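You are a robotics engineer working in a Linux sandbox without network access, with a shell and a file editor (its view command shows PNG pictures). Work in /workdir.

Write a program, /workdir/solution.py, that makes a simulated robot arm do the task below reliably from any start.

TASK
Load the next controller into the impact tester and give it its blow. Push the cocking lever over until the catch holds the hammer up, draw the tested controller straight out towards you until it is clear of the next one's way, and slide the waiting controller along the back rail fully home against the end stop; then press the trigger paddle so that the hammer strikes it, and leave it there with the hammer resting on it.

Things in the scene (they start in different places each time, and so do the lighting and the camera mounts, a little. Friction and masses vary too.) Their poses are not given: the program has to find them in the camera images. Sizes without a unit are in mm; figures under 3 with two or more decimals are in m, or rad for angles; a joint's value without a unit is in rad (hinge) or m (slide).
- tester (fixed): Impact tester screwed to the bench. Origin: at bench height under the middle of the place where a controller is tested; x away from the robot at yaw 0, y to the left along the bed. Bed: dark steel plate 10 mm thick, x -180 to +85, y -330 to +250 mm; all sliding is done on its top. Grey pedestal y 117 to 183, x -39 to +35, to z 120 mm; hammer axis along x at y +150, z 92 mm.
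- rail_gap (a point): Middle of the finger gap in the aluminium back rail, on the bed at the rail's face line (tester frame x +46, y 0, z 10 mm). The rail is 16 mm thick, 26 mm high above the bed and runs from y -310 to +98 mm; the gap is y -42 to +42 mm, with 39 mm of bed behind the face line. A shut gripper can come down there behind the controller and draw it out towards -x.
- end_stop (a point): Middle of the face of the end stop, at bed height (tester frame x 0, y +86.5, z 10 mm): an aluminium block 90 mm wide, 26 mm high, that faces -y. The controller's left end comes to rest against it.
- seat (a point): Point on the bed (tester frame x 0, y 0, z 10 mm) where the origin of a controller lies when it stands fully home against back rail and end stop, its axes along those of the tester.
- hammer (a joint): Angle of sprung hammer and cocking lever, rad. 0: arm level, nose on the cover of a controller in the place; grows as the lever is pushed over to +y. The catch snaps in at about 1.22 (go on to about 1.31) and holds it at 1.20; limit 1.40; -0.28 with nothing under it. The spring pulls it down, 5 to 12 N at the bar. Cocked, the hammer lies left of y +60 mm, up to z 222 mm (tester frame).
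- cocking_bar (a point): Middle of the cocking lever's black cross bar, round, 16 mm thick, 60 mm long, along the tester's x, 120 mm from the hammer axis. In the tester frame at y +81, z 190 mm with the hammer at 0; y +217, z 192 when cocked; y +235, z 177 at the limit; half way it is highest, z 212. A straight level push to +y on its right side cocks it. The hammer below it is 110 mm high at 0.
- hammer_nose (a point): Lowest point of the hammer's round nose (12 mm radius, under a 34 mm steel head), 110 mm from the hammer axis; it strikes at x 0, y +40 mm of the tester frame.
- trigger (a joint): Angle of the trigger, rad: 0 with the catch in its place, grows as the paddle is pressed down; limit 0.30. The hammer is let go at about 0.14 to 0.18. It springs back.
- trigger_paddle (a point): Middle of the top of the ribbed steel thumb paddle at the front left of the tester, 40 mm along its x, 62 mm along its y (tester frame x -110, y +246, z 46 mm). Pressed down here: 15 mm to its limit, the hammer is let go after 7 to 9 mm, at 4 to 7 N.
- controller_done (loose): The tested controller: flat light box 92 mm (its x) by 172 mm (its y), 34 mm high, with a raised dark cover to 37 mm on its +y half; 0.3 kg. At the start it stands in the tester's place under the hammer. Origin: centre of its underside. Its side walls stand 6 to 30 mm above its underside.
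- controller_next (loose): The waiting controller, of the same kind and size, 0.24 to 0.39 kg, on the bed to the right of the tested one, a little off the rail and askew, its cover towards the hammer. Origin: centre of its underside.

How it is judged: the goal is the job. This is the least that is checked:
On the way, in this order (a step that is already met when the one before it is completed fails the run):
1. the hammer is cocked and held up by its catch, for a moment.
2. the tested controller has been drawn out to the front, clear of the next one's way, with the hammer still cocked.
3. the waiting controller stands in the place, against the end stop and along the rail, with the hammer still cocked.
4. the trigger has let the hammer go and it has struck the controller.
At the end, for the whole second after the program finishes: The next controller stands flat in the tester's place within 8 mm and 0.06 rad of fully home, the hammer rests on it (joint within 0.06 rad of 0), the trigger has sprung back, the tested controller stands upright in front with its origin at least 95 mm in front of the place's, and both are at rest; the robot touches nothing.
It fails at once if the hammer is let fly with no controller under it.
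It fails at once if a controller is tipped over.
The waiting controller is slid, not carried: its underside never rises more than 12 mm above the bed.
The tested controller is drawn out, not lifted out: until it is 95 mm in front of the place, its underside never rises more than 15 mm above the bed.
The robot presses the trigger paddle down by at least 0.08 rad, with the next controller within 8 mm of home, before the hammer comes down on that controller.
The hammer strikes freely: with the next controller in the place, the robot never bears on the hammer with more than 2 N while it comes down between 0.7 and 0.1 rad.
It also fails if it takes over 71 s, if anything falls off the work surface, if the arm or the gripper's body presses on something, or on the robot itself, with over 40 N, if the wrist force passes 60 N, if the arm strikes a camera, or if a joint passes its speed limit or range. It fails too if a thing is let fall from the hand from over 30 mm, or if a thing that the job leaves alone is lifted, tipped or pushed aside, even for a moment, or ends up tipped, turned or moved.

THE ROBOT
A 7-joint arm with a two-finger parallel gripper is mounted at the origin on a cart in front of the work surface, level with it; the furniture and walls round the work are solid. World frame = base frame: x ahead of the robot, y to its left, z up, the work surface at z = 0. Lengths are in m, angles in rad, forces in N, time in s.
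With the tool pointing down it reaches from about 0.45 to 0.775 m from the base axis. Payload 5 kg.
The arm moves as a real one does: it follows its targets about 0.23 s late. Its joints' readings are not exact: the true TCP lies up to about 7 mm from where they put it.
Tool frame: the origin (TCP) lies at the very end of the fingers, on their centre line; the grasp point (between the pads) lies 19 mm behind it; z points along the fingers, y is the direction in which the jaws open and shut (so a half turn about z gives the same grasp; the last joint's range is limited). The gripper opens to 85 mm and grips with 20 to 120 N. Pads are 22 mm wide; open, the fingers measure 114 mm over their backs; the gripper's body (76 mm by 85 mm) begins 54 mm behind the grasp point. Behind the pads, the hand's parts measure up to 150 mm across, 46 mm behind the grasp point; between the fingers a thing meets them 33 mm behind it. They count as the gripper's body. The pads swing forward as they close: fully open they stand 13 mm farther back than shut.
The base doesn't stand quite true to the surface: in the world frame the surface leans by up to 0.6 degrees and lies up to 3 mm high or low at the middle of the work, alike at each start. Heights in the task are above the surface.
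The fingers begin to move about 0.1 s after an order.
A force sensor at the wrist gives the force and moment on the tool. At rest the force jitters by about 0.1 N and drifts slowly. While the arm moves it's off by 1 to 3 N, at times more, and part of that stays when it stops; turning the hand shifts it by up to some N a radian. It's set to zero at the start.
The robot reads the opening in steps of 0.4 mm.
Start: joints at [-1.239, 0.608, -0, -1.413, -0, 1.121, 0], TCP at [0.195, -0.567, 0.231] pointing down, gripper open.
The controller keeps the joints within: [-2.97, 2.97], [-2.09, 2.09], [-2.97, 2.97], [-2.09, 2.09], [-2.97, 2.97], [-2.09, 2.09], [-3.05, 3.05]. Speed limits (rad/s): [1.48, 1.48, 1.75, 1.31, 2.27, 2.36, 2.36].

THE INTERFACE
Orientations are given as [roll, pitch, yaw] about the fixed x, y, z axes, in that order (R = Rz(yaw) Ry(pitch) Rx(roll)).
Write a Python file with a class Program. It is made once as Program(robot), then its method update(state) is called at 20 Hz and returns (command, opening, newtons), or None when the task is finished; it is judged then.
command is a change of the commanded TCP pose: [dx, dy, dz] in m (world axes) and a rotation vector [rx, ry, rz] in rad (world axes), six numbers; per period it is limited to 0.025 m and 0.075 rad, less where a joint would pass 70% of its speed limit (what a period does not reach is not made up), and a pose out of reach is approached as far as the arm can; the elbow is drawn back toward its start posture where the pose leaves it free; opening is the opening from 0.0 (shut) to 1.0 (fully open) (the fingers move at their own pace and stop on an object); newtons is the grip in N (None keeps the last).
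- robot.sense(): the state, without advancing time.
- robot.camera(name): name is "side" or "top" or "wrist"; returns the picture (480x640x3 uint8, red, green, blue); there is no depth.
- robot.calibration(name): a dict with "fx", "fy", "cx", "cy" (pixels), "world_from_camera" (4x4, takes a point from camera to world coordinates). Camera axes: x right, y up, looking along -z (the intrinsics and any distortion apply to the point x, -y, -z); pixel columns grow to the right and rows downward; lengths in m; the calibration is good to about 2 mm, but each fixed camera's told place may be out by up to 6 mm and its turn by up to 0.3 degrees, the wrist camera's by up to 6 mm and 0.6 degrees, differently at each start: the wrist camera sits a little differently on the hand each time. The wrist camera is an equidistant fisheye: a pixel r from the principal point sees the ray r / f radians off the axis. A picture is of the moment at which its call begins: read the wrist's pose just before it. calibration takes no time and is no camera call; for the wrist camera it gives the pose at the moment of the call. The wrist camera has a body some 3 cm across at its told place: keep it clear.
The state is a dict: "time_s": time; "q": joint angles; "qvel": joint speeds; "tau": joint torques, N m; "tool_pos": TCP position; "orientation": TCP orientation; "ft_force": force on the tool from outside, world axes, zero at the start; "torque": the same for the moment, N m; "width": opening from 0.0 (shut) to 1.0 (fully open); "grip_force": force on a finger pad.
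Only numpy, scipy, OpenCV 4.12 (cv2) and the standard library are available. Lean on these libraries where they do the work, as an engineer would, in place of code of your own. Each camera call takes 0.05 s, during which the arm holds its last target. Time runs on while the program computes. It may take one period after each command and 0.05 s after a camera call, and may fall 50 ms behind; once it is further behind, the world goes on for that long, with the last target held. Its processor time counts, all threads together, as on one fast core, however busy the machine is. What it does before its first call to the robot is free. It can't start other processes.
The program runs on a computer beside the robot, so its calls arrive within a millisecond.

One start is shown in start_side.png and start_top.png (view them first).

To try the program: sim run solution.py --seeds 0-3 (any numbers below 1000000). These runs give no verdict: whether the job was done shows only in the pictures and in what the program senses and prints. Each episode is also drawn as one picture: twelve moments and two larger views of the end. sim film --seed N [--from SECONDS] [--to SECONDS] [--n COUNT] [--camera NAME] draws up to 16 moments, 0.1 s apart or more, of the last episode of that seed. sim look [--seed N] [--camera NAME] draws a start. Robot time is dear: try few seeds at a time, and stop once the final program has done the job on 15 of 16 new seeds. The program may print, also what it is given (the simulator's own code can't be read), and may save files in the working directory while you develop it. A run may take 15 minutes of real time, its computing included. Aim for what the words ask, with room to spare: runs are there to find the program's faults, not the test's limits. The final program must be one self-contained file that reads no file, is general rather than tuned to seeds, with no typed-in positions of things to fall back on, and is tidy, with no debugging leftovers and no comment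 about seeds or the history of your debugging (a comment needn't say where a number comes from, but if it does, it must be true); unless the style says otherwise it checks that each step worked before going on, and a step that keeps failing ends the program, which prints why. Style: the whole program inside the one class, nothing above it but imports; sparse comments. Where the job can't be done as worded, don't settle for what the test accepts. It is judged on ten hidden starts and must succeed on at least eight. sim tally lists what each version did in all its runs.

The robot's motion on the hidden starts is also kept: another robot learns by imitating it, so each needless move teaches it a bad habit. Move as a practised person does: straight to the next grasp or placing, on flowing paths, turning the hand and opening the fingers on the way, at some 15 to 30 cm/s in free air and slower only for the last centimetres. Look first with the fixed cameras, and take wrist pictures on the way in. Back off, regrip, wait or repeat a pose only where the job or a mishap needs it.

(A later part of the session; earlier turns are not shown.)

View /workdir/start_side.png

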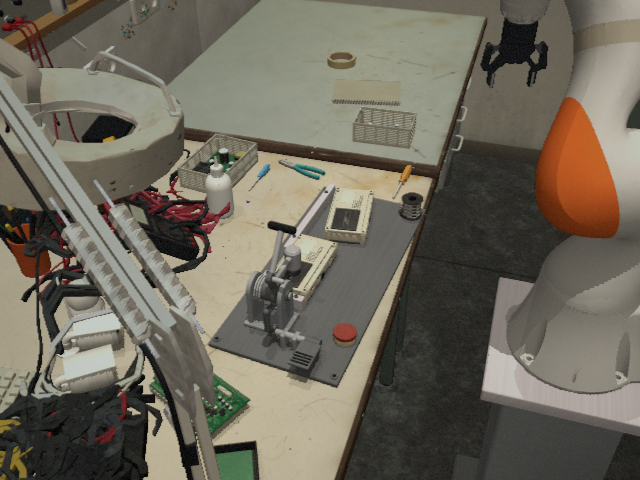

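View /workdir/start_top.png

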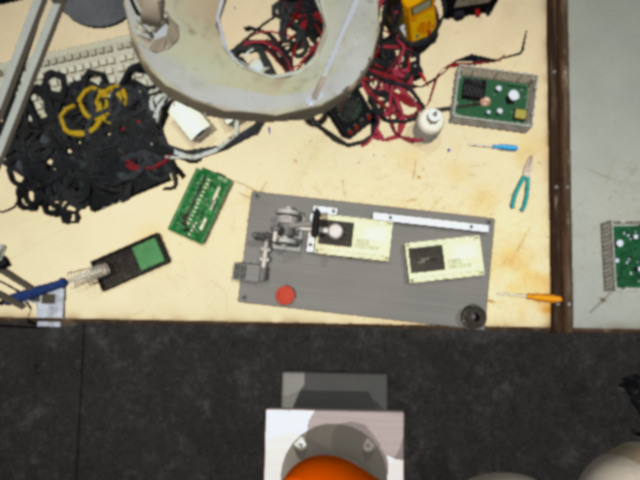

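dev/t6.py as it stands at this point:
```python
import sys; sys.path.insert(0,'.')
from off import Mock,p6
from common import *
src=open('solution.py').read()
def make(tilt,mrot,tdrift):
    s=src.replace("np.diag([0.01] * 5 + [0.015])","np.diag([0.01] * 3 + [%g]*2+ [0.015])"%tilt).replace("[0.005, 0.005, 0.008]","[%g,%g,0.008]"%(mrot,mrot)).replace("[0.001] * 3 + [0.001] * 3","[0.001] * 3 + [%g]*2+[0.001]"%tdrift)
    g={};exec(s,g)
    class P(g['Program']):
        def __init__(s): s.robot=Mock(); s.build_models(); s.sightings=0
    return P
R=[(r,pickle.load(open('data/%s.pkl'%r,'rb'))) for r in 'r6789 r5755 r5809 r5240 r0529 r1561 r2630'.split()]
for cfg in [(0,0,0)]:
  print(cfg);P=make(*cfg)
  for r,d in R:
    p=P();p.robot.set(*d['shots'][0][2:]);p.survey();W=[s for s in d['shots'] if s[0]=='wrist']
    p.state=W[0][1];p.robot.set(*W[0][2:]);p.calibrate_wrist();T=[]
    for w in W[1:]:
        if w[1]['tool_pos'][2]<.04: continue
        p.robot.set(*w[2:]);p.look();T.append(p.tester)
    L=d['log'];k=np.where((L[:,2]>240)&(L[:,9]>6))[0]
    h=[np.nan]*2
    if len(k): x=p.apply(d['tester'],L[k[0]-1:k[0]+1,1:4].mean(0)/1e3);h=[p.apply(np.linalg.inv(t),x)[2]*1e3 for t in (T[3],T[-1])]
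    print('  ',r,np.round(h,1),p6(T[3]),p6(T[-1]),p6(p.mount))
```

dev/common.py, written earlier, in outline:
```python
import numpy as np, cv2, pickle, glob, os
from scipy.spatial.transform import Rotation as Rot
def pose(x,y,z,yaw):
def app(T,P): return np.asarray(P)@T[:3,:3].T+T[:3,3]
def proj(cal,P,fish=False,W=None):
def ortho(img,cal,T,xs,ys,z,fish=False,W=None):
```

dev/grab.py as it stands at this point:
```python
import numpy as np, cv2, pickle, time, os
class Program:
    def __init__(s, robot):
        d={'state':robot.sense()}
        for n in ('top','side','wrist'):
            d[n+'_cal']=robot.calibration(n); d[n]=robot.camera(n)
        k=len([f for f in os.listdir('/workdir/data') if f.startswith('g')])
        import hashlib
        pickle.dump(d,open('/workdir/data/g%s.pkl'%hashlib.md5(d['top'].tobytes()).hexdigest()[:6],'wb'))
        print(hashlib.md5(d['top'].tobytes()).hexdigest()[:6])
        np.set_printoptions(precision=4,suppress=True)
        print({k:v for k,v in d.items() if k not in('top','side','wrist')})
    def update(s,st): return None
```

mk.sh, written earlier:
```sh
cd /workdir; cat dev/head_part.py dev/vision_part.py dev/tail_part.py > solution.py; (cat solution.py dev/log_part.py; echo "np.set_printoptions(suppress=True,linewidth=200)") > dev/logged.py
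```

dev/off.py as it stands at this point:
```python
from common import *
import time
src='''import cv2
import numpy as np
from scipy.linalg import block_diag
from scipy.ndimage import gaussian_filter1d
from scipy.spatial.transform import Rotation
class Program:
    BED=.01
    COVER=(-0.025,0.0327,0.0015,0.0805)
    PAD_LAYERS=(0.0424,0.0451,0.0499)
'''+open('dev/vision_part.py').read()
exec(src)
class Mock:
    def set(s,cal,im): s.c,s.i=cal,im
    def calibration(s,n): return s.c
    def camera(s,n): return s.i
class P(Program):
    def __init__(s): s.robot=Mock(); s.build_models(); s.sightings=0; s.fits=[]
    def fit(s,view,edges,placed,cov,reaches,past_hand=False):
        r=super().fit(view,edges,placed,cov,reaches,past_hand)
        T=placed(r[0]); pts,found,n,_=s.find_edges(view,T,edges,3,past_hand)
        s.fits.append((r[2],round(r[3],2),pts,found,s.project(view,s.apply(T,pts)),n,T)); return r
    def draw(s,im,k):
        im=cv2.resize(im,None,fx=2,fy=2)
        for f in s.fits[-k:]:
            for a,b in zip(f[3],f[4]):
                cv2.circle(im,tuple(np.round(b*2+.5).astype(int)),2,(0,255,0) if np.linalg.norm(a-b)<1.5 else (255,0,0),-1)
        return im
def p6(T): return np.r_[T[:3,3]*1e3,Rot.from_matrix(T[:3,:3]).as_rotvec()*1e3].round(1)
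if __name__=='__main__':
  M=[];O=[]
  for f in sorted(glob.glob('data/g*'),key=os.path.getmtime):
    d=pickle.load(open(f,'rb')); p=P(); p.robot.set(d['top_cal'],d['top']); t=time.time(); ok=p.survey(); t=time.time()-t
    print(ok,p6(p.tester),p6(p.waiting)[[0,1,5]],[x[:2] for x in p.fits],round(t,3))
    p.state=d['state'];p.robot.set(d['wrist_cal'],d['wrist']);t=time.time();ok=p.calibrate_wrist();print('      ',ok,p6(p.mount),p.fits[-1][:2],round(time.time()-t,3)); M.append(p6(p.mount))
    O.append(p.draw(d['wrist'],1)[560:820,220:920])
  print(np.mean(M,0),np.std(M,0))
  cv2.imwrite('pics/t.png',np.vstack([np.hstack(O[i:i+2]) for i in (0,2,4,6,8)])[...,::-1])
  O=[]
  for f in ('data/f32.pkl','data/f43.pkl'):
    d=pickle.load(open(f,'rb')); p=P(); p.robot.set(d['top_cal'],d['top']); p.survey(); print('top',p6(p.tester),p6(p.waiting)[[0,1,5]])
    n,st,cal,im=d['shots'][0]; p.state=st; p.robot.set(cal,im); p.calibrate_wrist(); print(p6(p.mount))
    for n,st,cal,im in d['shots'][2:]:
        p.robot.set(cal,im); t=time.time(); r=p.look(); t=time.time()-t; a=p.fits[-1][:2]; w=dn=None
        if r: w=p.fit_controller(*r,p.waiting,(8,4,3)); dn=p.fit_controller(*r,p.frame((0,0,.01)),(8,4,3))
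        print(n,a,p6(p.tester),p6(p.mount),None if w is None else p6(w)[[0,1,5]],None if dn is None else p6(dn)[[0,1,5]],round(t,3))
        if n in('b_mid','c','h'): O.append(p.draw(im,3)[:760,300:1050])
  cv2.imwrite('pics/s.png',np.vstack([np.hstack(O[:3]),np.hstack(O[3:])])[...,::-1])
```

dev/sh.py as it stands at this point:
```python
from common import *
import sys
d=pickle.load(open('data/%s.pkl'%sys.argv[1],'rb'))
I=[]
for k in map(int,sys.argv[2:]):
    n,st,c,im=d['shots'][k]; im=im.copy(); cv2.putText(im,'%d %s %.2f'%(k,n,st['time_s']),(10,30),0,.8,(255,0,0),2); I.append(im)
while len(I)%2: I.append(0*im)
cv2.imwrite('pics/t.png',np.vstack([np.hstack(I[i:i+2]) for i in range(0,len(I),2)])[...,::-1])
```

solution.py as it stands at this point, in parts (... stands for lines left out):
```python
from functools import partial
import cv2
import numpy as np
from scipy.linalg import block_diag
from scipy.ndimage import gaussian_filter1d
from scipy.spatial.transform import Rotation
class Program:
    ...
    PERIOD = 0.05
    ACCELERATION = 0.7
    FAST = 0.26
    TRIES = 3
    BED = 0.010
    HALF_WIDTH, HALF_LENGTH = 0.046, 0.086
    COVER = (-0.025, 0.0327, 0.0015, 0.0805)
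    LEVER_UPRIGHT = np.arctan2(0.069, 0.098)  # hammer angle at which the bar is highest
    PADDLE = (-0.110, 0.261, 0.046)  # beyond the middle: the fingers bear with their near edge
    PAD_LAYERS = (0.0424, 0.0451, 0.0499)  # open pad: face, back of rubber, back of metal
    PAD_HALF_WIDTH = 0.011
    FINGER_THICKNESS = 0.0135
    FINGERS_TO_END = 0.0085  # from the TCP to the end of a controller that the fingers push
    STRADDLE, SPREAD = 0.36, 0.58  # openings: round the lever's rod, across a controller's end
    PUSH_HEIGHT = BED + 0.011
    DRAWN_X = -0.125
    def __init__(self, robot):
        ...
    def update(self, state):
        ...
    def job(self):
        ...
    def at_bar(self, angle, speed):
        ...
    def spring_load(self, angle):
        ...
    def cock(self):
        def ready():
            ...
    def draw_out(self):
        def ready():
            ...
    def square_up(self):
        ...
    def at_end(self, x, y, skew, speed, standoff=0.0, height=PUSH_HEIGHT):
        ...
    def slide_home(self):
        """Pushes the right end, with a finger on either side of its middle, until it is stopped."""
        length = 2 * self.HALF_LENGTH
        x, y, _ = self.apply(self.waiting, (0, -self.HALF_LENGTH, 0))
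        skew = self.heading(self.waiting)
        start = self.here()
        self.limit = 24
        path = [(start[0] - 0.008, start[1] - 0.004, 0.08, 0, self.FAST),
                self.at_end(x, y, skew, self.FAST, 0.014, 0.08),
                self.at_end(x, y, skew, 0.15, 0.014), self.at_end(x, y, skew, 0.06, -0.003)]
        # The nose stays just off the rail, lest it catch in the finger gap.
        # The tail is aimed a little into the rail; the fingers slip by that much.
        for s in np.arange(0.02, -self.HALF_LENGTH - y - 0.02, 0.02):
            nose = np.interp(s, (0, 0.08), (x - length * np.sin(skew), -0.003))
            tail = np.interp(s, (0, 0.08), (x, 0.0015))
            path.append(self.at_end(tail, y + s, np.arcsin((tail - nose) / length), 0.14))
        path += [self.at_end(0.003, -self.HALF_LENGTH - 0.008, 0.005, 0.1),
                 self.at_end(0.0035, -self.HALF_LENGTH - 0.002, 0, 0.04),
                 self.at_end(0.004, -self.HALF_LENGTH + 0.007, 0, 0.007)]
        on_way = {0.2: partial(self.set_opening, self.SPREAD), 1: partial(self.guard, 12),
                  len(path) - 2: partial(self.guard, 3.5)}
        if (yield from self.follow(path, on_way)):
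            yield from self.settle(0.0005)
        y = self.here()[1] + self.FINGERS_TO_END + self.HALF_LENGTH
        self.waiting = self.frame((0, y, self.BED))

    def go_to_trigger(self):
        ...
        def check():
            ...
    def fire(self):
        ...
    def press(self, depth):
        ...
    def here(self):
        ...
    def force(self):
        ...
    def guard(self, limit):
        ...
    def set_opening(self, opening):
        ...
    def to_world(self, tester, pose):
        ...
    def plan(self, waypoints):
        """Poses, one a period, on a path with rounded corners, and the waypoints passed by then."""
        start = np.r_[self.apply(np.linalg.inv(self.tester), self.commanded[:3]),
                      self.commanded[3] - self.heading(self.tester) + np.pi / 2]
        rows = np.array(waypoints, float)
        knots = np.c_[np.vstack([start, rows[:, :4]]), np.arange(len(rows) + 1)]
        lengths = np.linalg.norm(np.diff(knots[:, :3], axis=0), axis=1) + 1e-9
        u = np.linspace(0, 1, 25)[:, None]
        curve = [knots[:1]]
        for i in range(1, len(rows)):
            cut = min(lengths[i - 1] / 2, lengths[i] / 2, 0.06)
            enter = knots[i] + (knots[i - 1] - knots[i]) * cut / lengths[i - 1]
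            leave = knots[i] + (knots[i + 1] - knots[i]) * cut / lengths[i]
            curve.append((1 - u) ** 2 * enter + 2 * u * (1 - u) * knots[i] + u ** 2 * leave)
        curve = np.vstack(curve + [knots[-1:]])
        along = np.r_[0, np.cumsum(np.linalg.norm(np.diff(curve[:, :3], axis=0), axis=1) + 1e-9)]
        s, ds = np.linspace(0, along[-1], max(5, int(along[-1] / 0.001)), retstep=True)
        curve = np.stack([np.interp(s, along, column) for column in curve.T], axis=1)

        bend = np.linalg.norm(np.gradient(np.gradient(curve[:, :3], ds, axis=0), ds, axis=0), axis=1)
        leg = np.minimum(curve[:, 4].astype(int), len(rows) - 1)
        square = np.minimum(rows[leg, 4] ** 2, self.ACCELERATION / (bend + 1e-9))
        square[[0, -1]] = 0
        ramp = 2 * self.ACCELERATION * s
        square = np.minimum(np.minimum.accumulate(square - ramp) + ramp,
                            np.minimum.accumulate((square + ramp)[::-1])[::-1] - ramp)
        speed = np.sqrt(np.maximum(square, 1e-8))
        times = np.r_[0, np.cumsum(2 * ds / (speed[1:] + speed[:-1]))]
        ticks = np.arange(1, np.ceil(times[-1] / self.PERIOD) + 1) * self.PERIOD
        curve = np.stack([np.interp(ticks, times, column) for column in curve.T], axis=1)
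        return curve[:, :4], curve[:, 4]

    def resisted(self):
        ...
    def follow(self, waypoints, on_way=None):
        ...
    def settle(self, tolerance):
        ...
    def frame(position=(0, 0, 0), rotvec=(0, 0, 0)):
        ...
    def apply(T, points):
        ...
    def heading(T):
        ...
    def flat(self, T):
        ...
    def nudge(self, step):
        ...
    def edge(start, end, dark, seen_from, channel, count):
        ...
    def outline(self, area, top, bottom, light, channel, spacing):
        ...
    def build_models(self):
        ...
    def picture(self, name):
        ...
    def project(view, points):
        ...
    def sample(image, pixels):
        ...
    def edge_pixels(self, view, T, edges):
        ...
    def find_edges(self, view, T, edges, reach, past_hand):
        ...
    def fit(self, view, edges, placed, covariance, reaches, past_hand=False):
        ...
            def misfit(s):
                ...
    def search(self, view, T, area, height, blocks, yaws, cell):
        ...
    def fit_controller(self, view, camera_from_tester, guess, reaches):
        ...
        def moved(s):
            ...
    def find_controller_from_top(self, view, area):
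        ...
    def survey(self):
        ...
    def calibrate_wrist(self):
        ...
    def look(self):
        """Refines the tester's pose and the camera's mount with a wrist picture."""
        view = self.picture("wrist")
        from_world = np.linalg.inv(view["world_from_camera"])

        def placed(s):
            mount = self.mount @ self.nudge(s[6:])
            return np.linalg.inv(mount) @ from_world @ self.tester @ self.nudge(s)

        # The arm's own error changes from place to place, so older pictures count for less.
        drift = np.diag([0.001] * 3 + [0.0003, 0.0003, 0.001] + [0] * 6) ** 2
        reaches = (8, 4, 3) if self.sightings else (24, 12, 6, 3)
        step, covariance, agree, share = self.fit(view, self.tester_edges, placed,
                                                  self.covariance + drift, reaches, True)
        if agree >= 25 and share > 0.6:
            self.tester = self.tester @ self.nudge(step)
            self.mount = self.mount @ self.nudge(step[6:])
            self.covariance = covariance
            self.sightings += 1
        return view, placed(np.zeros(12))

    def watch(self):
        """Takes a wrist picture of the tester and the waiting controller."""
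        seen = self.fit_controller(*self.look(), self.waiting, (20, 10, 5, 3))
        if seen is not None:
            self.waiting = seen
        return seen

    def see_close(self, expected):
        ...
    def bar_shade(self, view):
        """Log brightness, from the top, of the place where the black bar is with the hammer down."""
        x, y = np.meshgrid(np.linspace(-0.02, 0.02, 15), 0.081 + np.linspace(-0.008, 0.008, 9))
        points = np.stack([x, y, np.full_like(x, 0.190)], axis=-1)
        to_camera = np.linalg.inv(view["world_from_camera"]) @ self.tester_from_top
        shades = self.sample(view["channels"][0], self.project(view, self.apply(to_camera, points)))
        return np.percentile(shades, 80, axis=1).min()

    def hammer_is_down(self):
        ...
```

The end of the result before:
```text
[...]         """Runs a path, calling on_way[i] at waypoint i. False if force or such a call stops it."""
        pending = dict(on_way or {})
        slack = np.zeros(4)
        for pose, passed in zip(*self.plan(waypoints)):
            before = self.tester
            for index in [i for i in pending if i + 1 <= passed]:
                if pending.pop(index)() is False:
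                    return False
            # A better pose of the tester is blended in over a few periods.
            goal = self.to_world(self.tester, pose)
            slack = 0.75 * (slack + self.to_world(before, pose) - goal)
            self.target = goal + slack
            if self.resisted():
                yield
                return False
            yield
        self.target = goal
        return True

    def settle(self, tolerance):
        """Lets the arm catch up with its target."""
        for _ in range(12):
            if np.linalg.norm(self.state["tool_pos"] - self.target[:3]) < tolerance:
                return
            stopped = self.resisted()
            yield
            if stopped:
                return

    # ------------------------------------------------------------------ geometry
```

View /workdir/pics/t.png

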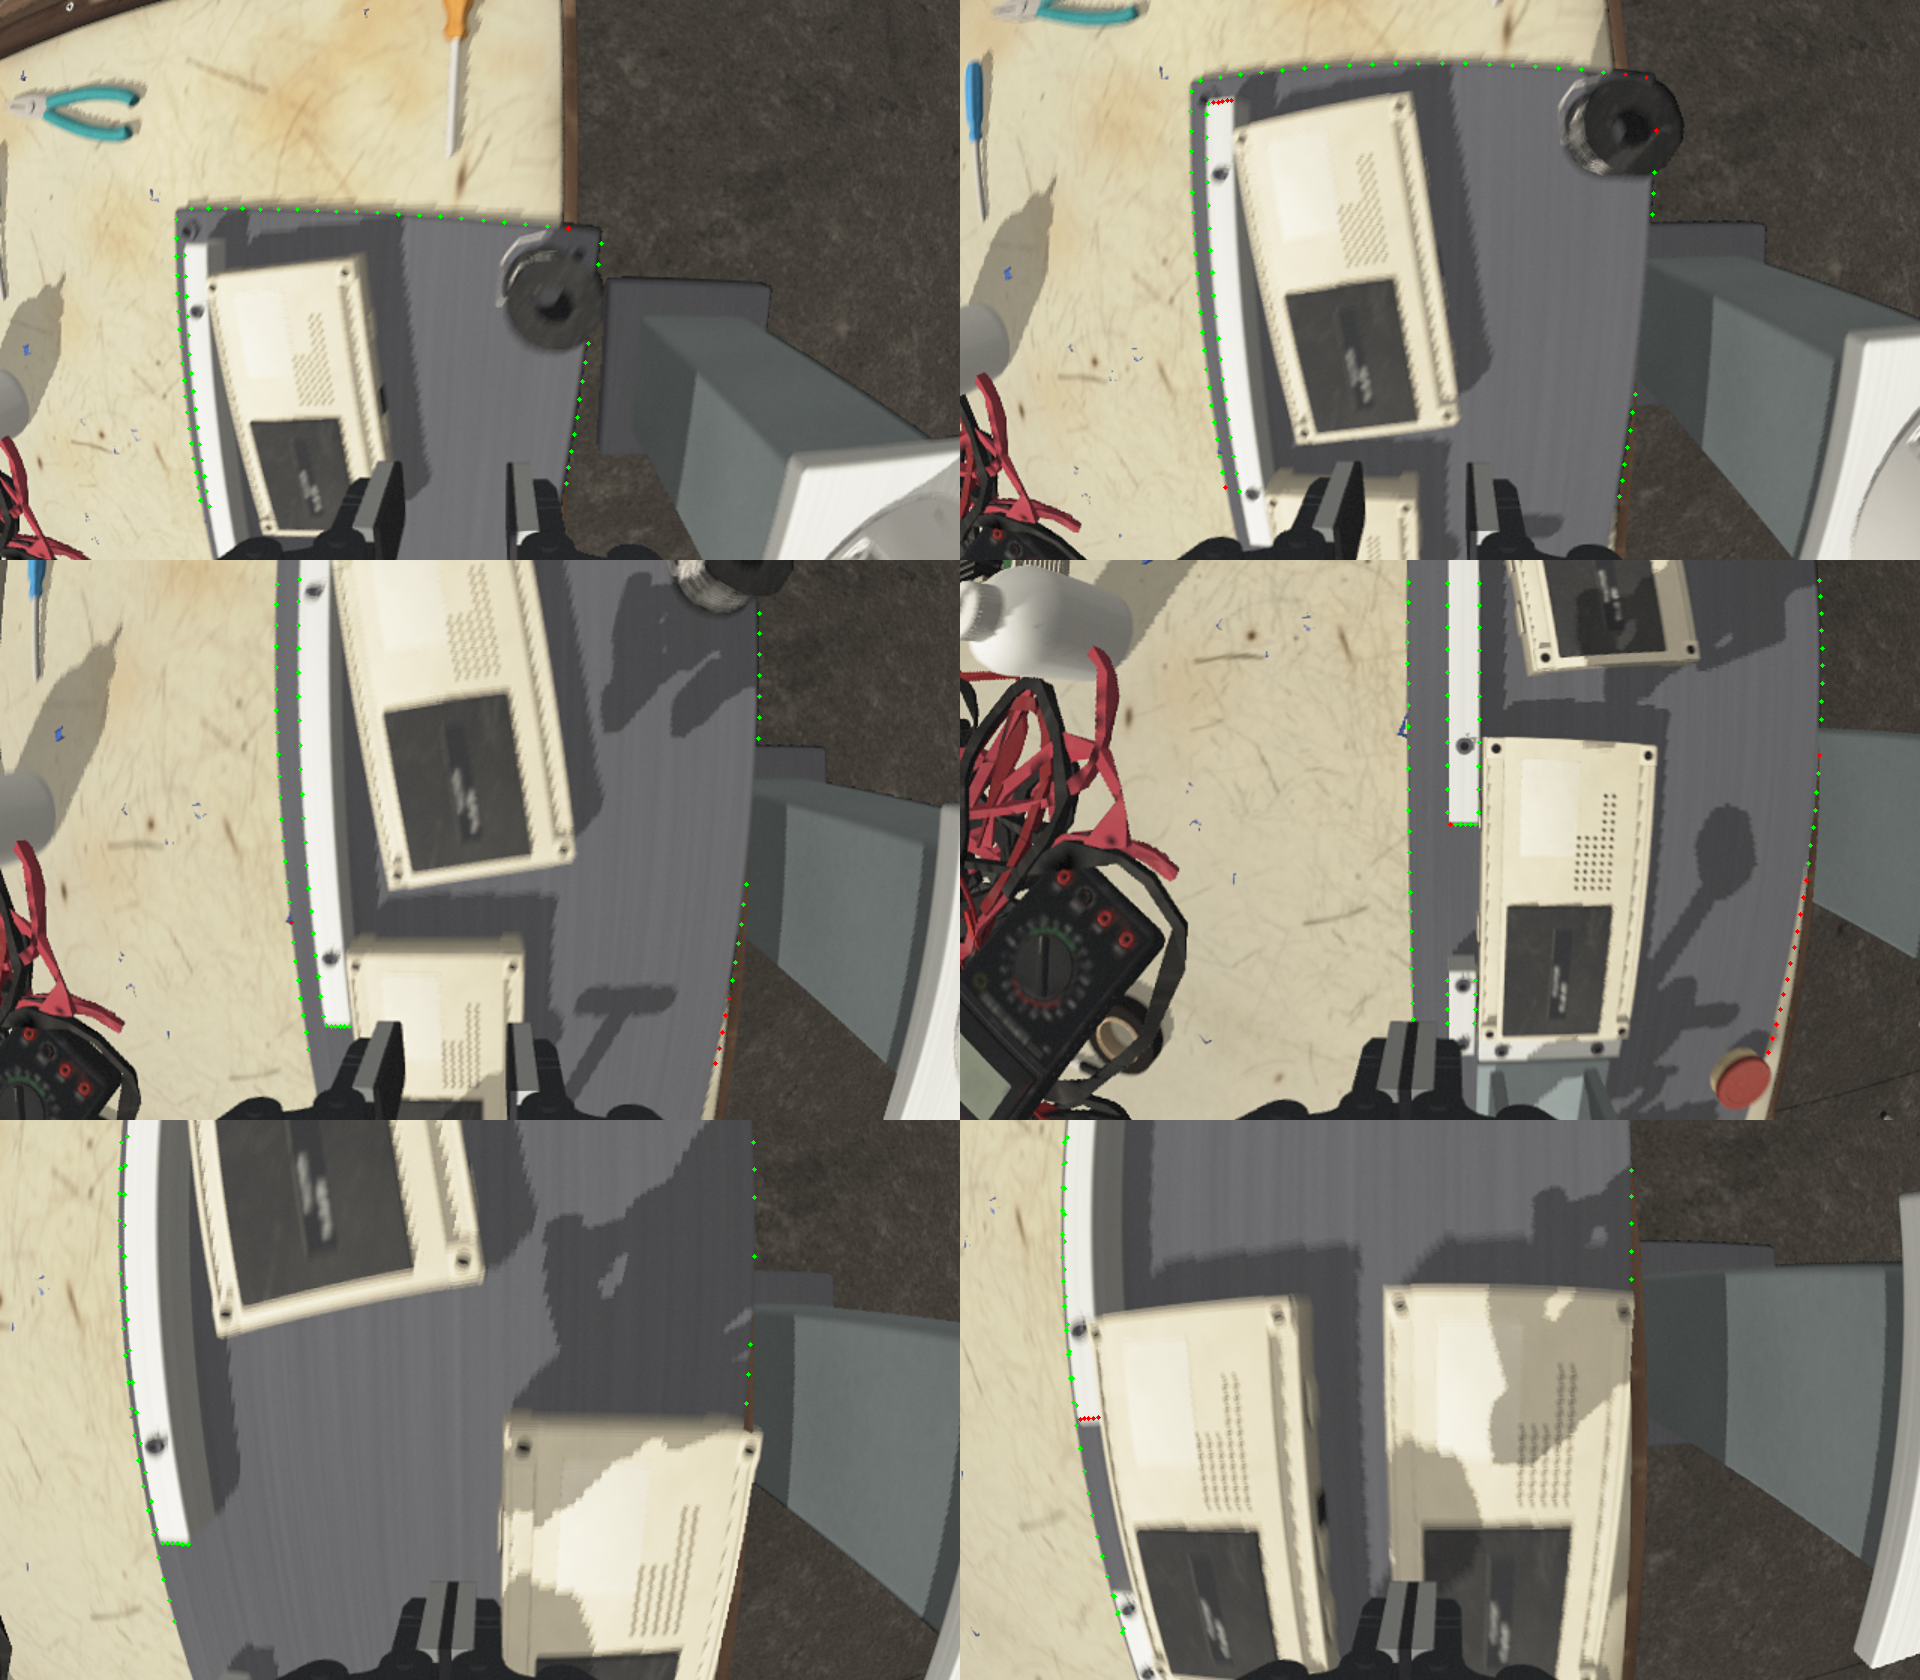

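```bash
cd /workdir; python3 - <<'E'
def rep(a,b,n=1):
    global s
    assert s.count(a)>=1,a
    s=s.replace(a,b)
p='dev/head_part.py';s=open(p).read()
rep('''        skew = self.heading(self.waiting)
        start = self.here()
        self.limit = 24
''','''        y = min(y, -self.HALF_LENGTH - 0.016)
        skew = self.heading(self.waiting)
        start = self.here()
        self.limit = 24
''')
rep('''        bend = np.linalg.norm(np.gradient(np.gradient(curve[:, :3], ds, axis=0), ds, axis=0), axis=1)
''','''        direction = np.gradient(curve[:, :3], ds, axis=0)
        bend = np.linalg.norm(np.gradient(direction, ds, axis=0), axis=1)
''')
open(p,'w').write(s)
p='dev/vision_part.py';s=open(p).read()
rep("(8, 4, 3) if self.sightings else (24, 12, 6, 3)","(8, 5, 4) if self.sightings else (24, 12, 6, 4)")
rep("agree >= 25 and share > 0.6","agree >= 25 and share > 0.55")
open(p,'w').write(s)
p='dev/tail_part.py';s=open(p).read()
rep("(20, 10, 5, 3)","(20, 10, 6, 4)")
rep('"""Log brightness, from the top, of the place where the black bar is with the hammer down."""','"""Log brightness, from the top, of where the black bar is with the hammer down."""')
open(p,'w').write(s)
E
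sh dev/mk.sh; awk 'length>100{print FILENAME": "FNR}' solution.py; python3 -m pyflakes solution.py 2>&1 | head; python3 dev/t6.py; sim run solution.py --seeds 100-107
cat > dev/fin.py <<'E'
import sys; sys.path.insert(0,'.')
from off import Mock,p6
from common import *
import solution
class P(solution.Program):
    def __init__(s): s.robot=Mock(); s.build_models()
cal=dict(pickle.load(open('data/gbb8cef.pkl','rb'))['top_cal']);O=[]
for seed in range(int(sys.argv[1]),int(sys.argv[2])+1):
    im=cv2.imread(sorted(glob.glob('pics/film_*_%d.png'%seed),key=os.path.getmtime)[-1])[675:,600:]
    big=cv2.resize(im,(640,480),interpolation=cv2.INTER_CUBIC)
    p=P();p.robot.set(cal,big[...,::-1].copy());p.survey();v=p.picture('top')
    r=[p.find_controller_from_top(v,a) for a in ((-0.07,0.09,-0.13,0.13),(-0.22,-0.05,-0.13,0.13))] if hasattr(p,'tester') else []
    print(seed,[None if t is None else p6(t)[[0,1,5]] for t in r])
    o=cv2.resize(im[140:340,180:500],None,fx=2,fy=2,interpolation=cv2.INTER_CUBIC);cv2.putText(o,str(seed),(10,30),0,1,(0,0,255),2);O.append(o)
cv2.imwrite('pics/t.png',np.vstack([np.hstack(O[i:i+2]) for i in range(0,len(O),2)]))
E
python3 dev/fin.py 100 107
```

View /workdir/pics/t.png

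```text
(0, 0, 0)
   r6789 [48.  46.9] [551.   18.   -3.5  -1.5  -4.1  89.8] [550.8  19.1  -2.4  -1.5  -4.1  89.5] [ 3.1  3.6 -2.1 -1.3 -2.1 -1.5]
   r5755 [48.5 47.5] [550.6 -42.4  -3.8  -1.4  -3.3 -29. ] [550.7 -41.9  -2.9  -1.   -3.5 -29. ] [-2.8  2.5 -6.4 -1.5 -3.5 -4.8]
   r5809 [48.5 47.6] [553.3  13.5  -3.6  -1.   -2.8 -57.1] [553.5  14.1  -2.7  -1.1  -2.6 -57.3] [ 1.3  0.9 -3.2  1.6  1.5 -5.9]
   r5240 [49.5 47.8] [545.9  22.2  -5.1  -1.8  -1.5  53.1] [545.5  23.9  -3.3  -2.3  -0.7  53.7] [ 1.7  2.8 -3.2 -1.2  2.1  3.3]
   r0529 [49.3 47.6] [558.7 -48.5  -4.6  -3.1  -2.6  52. ] [558.4 -46.5  -3.2  -2.3  -2.2  51.7] [-3.   2.6 -4.1 -8.8 -0.4 -1.7]
   r1561 [nan nan] [539.6 -53.2  -3.2  -1.7  -4.6  15.5] [539.2 -52.9  -3.2  -2.   -4.5  14. ] [-1.4  1.1 -4.4  0.2 -3.9 -1.2]
   r2630 [nan nan] [560.4 -25.5  -3.6  -0.9  -2.8 -88.6] [560.2 -25.6  -3.3  -1.8  -2.9 -88.8] [-0.8 -1.6  2.  -0.  -3.  -9.2]
seed 100: ran (22.45 s)
  peaks (forces smoothed over 0.04 s; joint_speed as a share of its limit): {'wrist_N': 12.39, 'joint_speed': 0.47}
seed 101: ran (22.6 s)
  peaks (forces smoothed over 0.04 s; joint_speed as a share of its limit): {'wrist_N': 12.37, 'joint_speed': 0.52}
seed 102: ran (22.45 s)
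  peaks (forces smoothed over 0.04 s; joint_speed as a share of its limit): {'wrist_N': 12.31, 'joint_speed': 0.48}
seed 103: ran (22.55 s)
  peaks (forces smoothed over 0.04 s; joint_speed as a share of its limit): {'wrist_N': 12.44, 'joint_speed': 0.58}
seed 104: ran (22.5 s)
  peaks (forces smoothed over 0.04 s; joint_speed as a share of its limit): {'wrist_N': 12.25, 'joint_speed': 0.45}
seed 105: ran (1.45 s)
  peaks (forces smoothed over 0.04 s; joint_speed as a share of its limit): {'wrist_N': 0.03, 'joint_speed': 0.0}
  printed:
    Stopped: the tester and the waiting controller were not found
seed 106: ran (22.55 s)
  peaks (forces smoothed over 0.04 s; joint_speed as a share of its limit): {'wrist_N': 12.5, 'joint_speed': 0.56}
seed 107: ran (22.5 s)
  peaks (forces smoothed over 0.04 s; joint_speed as a share of its limit): {'wrist_N': 12.52, 'joint_speed': 0.53}
seed 100 drawn, picture: /workdir/pics/film_35_100.png
seed 101 drawn, picture: /workdir/pics/film_35_101.png
seed 102 drawn, picture: /workdir/pics/film_35_102.png
seed 103 drawn, picture: /workdir/pics/film_35_103.png
seed 104 drawn, picture: /workdir/pics/film_35_104.png
seed 106 drawn, picture: /workdir/pics/film_35_106.png
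seed 107 drawn, picture: /workdir/pics/film_35_107.png
8 run
100 []
101 []
102 []
103 []
104 []
Traceback (most recent call last):
  File "/workdir/dev/fin.py", line 9, in <module>
    im=cv2.imread(sorted(glob.glob('pics/film_*_%d.png'%seed),key=os.path.getmtime)[-1])[675:,600:]
                  ~~~~~~~~~~~~~~~~~~~~~~~~~~~~~~~~~~~~~~~~~~~~~~~~~~~~~~~~~~~~~~~~~^^^^
IndexError: list index out of range
```

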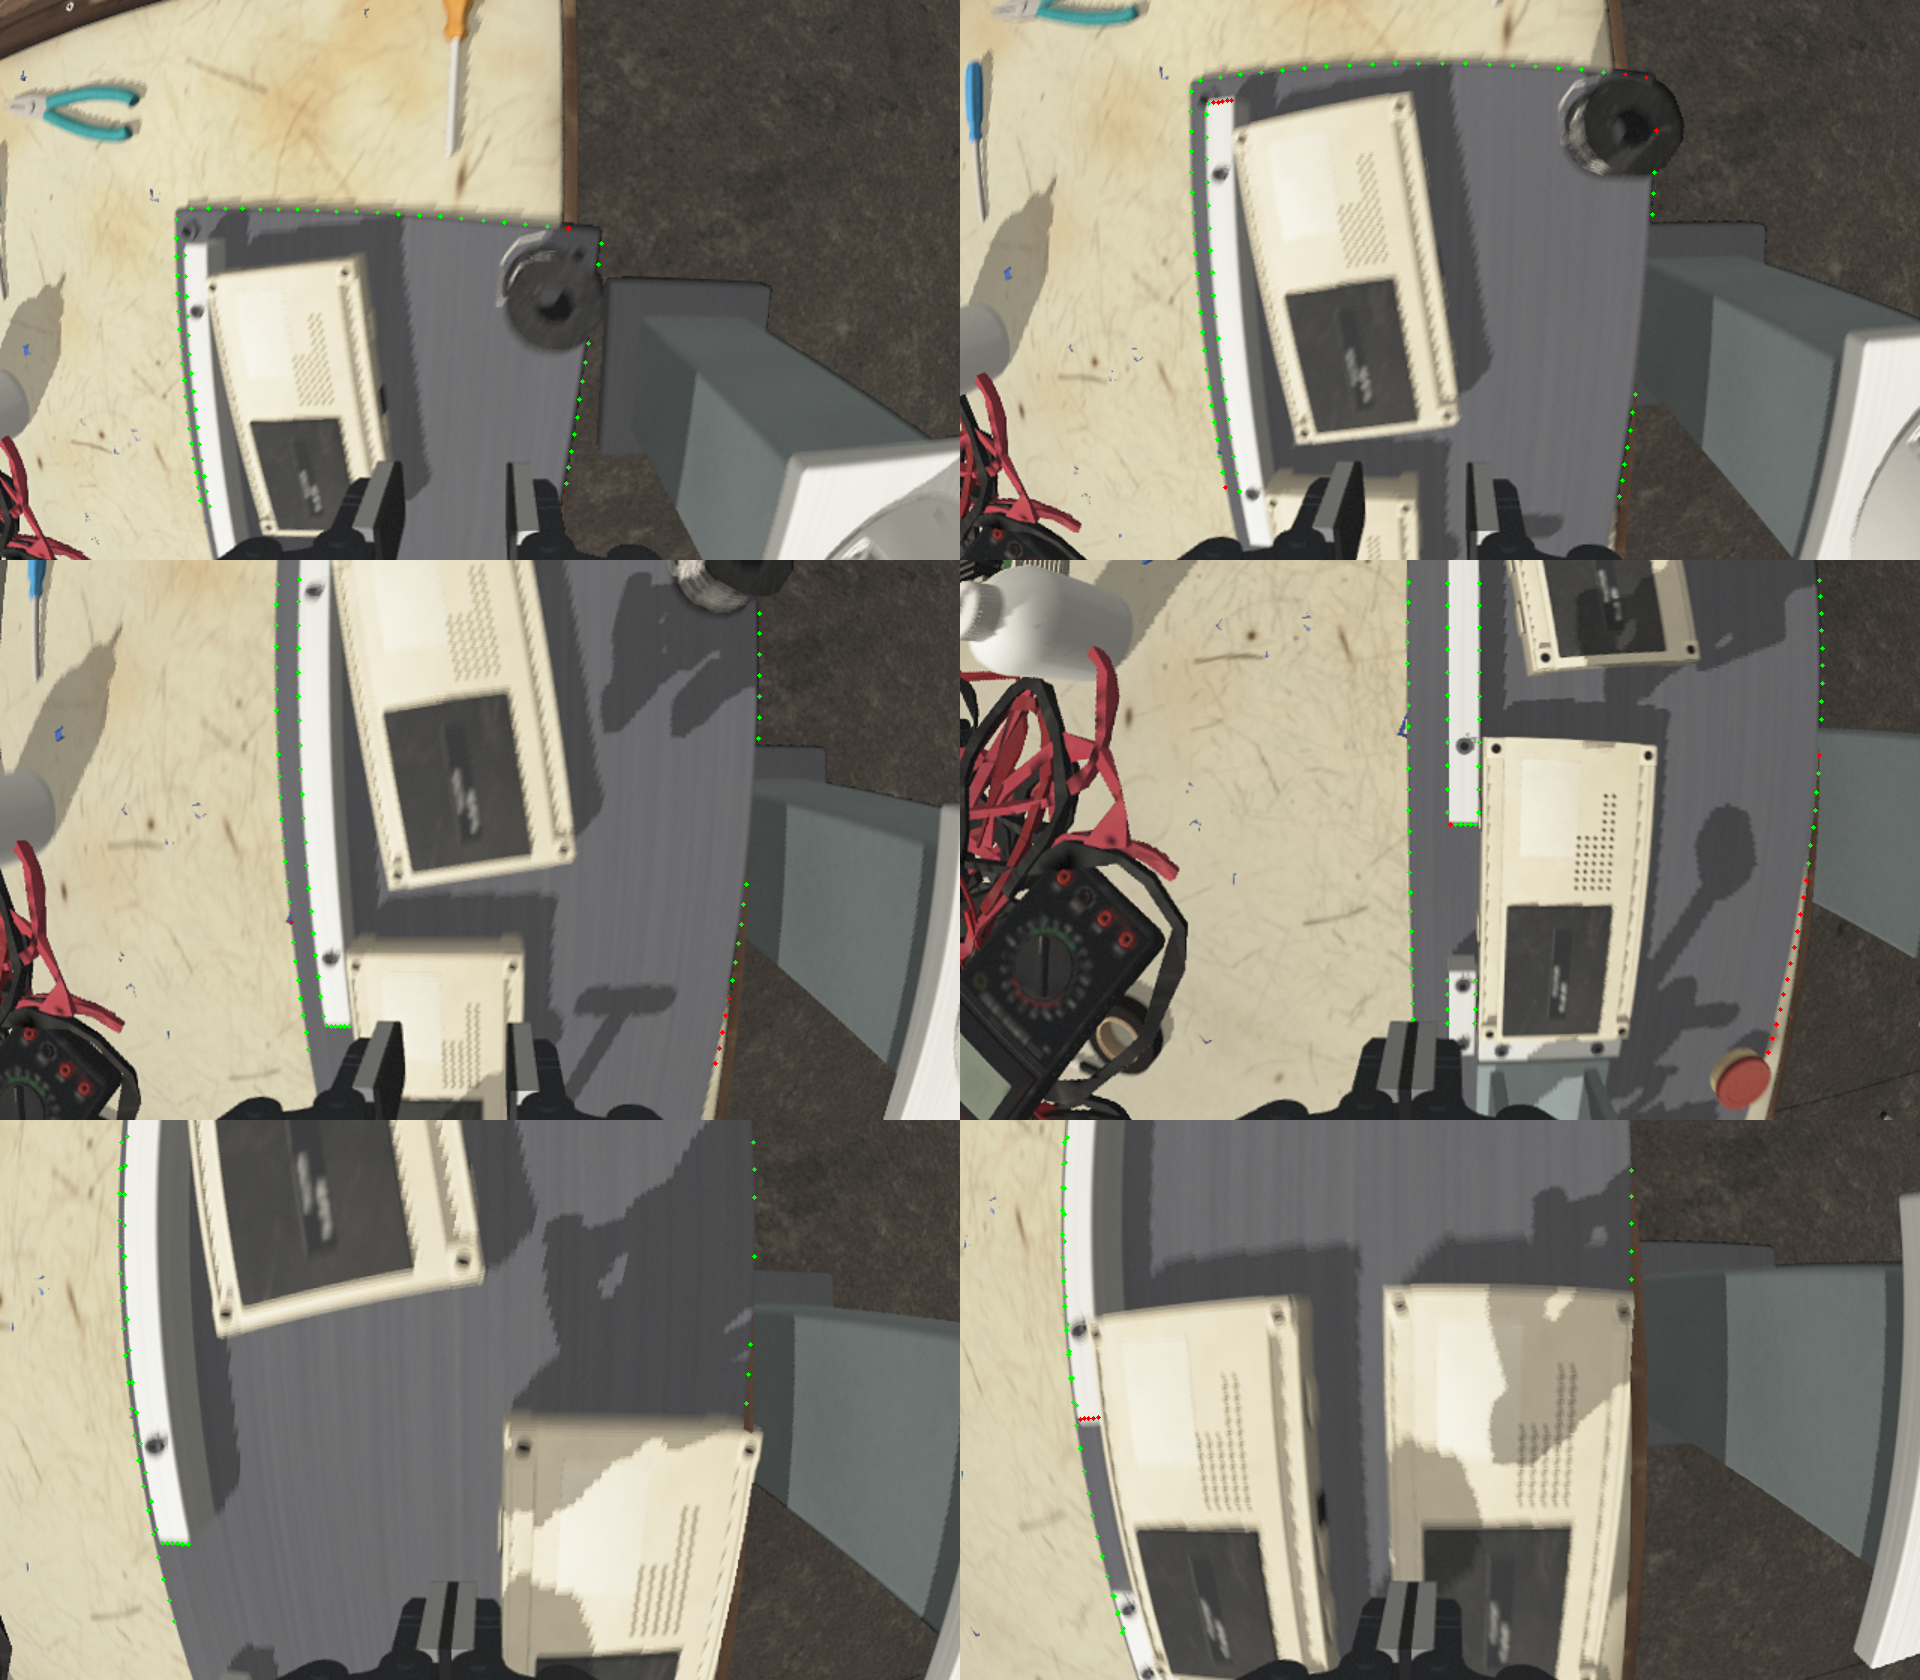

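```bash
cd /workdir; sim run dev/grab.py --seeds 105 | grep -E "^    [0-9a-f]{6}$"; sim run dev/grab.py --seeds 200-219 | grep -cE "^    [0-9a-f]{6}$"; cat > dev/t8.py <<'E'
import sys; sys.path.insert(0,'.')
from off import Mock,p6
from common import *
import solution
class P(solution.Program):
    def __init__(s): s.robot=Mock(); s.build_models(); s.fits=[]
    def fit(s,*a):
        r=super().fit(*a); s.fits.append(round(r[3],2)); return r
O=[]
for f in sorted(glob.glob('data/g*'),key=os.path.getmtime):
    d=pickle.load(open(f,'rb')); p=P(); p.robot.set(d['top_cal'],d['top']); ok=p.survey()
    p.state=d['state'];p.robot.set(d['wrist_cal'],d['wrist']);o2=p.calibrate_wrist()
    print(f[5:12],ok,o2,p.fits,p6(p.tester)[[0,1,5]] if hasattr(p,'tester') else None,p6(p.waiting)[[0,1,5]] if ok else None,p6(p.mount)[:3])
    if not ok or min(p.fits)<.75:
        v=p.picture('wrist');p.robot.set(d['top_cal'],d['top']);w=p.picture('top')['channels'][1]
        O.append(np.hstack([d['top'],cv2.cvtColor(np.clip(w*120+80,0,255).astype(np.uint8),cv2.COLOR_GRAY2RGB),d['wrist']]))
if O: cv2.imwrite('pics/t.png',np.vstack(O[:4])[...,::-1])
E
python3 dev/t8.py
```

View /workdir/pics/t.png

```text
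    93e3f3
20
g4d7e8f True True [0.96, 0.96, 1.0] [543.6  32.8  93.4] [ -27.9 -227.9  153.2] [ 3.6  3.2 -2.1]
gbb8cef True True [0.96, 1.0, 0.99] [ 554.4  -43.5 -100. ] [ -27.2 -207.4   -0. ] [-2.6  4.2 -2.6]
gbceb87 True True [0.92, 0.97, 1.0] [546.3 -38.9 -85. ] [ -30.9 -213.8   48.6] [-1.1  4.9 -0.2]
g382826 True True [0.98, 0.96, 0.99] [537.4 -52.4  20.8] [ -19.8 -226.   131.8] [-0.9  1.  -4.4]
gc50220 True True [0.92, 0.9, 1.0] [552.8 -23.4 -58.5] [ -34.7 -228.9   15.9] [-2.  -4.2 -0.5]
g96ae2d True True [0.87, 0.95, 1.0] [554.1 -14.3 -91. ] [ -15.  -218.9  141.1] [-0.2 -1.8  2.1]
g2630bd True True [0.98, 0.94, 1.0] [549.6 -38.4 -22. ] [ -23.3 -226.4  240. ] [-2.2  2.1 -6.3]
gf5193a True True [0.97, 1.0, 0.99] [553.6  21.4 -51.9] [ -19.8 -219.7   81.2] [ 1.8  1.  -3.1]
g08166d True True [0.97, 0.89, 1.0] [564.6 -40.3  55.6] [ -44.5 -218.2   15.9] [-2.8  1.2 -3.5]
gac3b8d True True [0.93, 0.94, 1.0] [543.2  25.5  59.8] [ -39.4 -217.2   47.5] [ 2.1  2.5 -3.1]
g93e3f3 False True [0.07, 1.0] None None [-5.7 -0.2 -2.7]
g46be27 True True [0.96, 1.0, 0.99] [547.8  -9.2 -63.2] [ -40.1 -220.4   62.3] [ 1.5 -1.3  0.2]
gf3ed55 True True [0.98, 0.99, 1.0] [547.9 -27.7  40.7] [ -34.2 -208.   233.9] [2.8 4.4 1.5]
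g8aeb8a True True [0.98, 0.98, 1.0] [553.4 -25.6 -50.9] [ -21.2 -210.4   27.3] [-1.1  0.7  4.3]
gc14e80 True True [0.97, 0.99, 1.0] [560.2 -13.5  18.8] [ -15.4 -206.3  159. ] [1.4 0.5 0.4]
g0a947d True True [0.97, 1.0, 1.0] [558.  -46.8 -60.5] [ -32.5 -207.6  178.6] [ 2.6 -3.2 -4.9]
g6979cb True True [0.97, 0.99, 1.0] [554.8   6.7 -60.2] [ -12.1 -210.6    5.9] [1.4 0.9 0.3]
g4206fb True True [0.98, 0.99, 0.99] [555.  -33.3 -33.4] [ -24.6 -209.   280.5] [ 0.6 -2.3 -0.3]
g07f37b True True [0.97, 1.0, 1.0] [537.5 -22.7  21.3] [ -23.4 -206.9  169.4] [ 3.1 -4.  -3.1]
ge655c7 True True [0.92, 1.0, 1.0] [ 540.1  -17.8 -102.7] [ -38.1 -220.9  267.5] [ 0.9  1.6 -4.1]
gd9ba89 True True [0.98, 0.84, 1.0] [559.1  -1.2   8.3] [ -36.3 -226.8  267.7] [-2.8 -0.6 -5.5]
g4bb229 True True [0.9, 1.0, 0.97] [534.9  -5.7 -35.7] [ -31.1 -217.2  253.7] [-3.8  4.4 -0.1]
g854489 True True [0.98, 0.99, 1.0] [544.4 -35.4  29.2] [ -41.4 -213.1   45.3] [ 0.9 -1.8 -2.4]
g9b0f00 True True [0.98, 1.0, 1.0] [552.1 -41.3  56.3] [ -36.5 -212.   288.9] [ 3.5  6.3 -2. ]
gfe8d2f True True [0.97, 0.97, 1.0] [549.1   2.7 -17.4] [ -34.3 -227.5  233.4] [-1.   2.3 -2.4]
g917473 True True [0.91, 0.98, 1.0] [535.1 -32.4  83.4] [ -27.2 -212.8   65.7] [-1.3 -1.7 -1.4]
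g772b48 True True [0.98, 1.0, 1.0] [556.4 -64.   71.6] [ -15.4 -220.3   58.4] [-0.4 -1.3 -0.4]
g5ccfa7 True True [0.97, 0.93, 1.0] [557.8   7.5  24.1] [ -43.7 -226.2  123.6] [-3.8 -3.1  1. ]
geafd1b True True [0.96, 1.0, 1.0] [563.   39.2 -10.3] [ -32.3 -223.6  150. ] [-2.   1.5  0. ]
g34a54e True True [0.96, 0.97, 1.0] [556.8 -12.3  26.3] [ -21.8 -219.7  139.8] [-2.9 -0.3  0.1]
ge363a8 True True [0.95, 1.0, 1.0] [550.  -36.  105.8] [ -20.  -222.7    8.9] [-1.5  0.4 -4. ]
```

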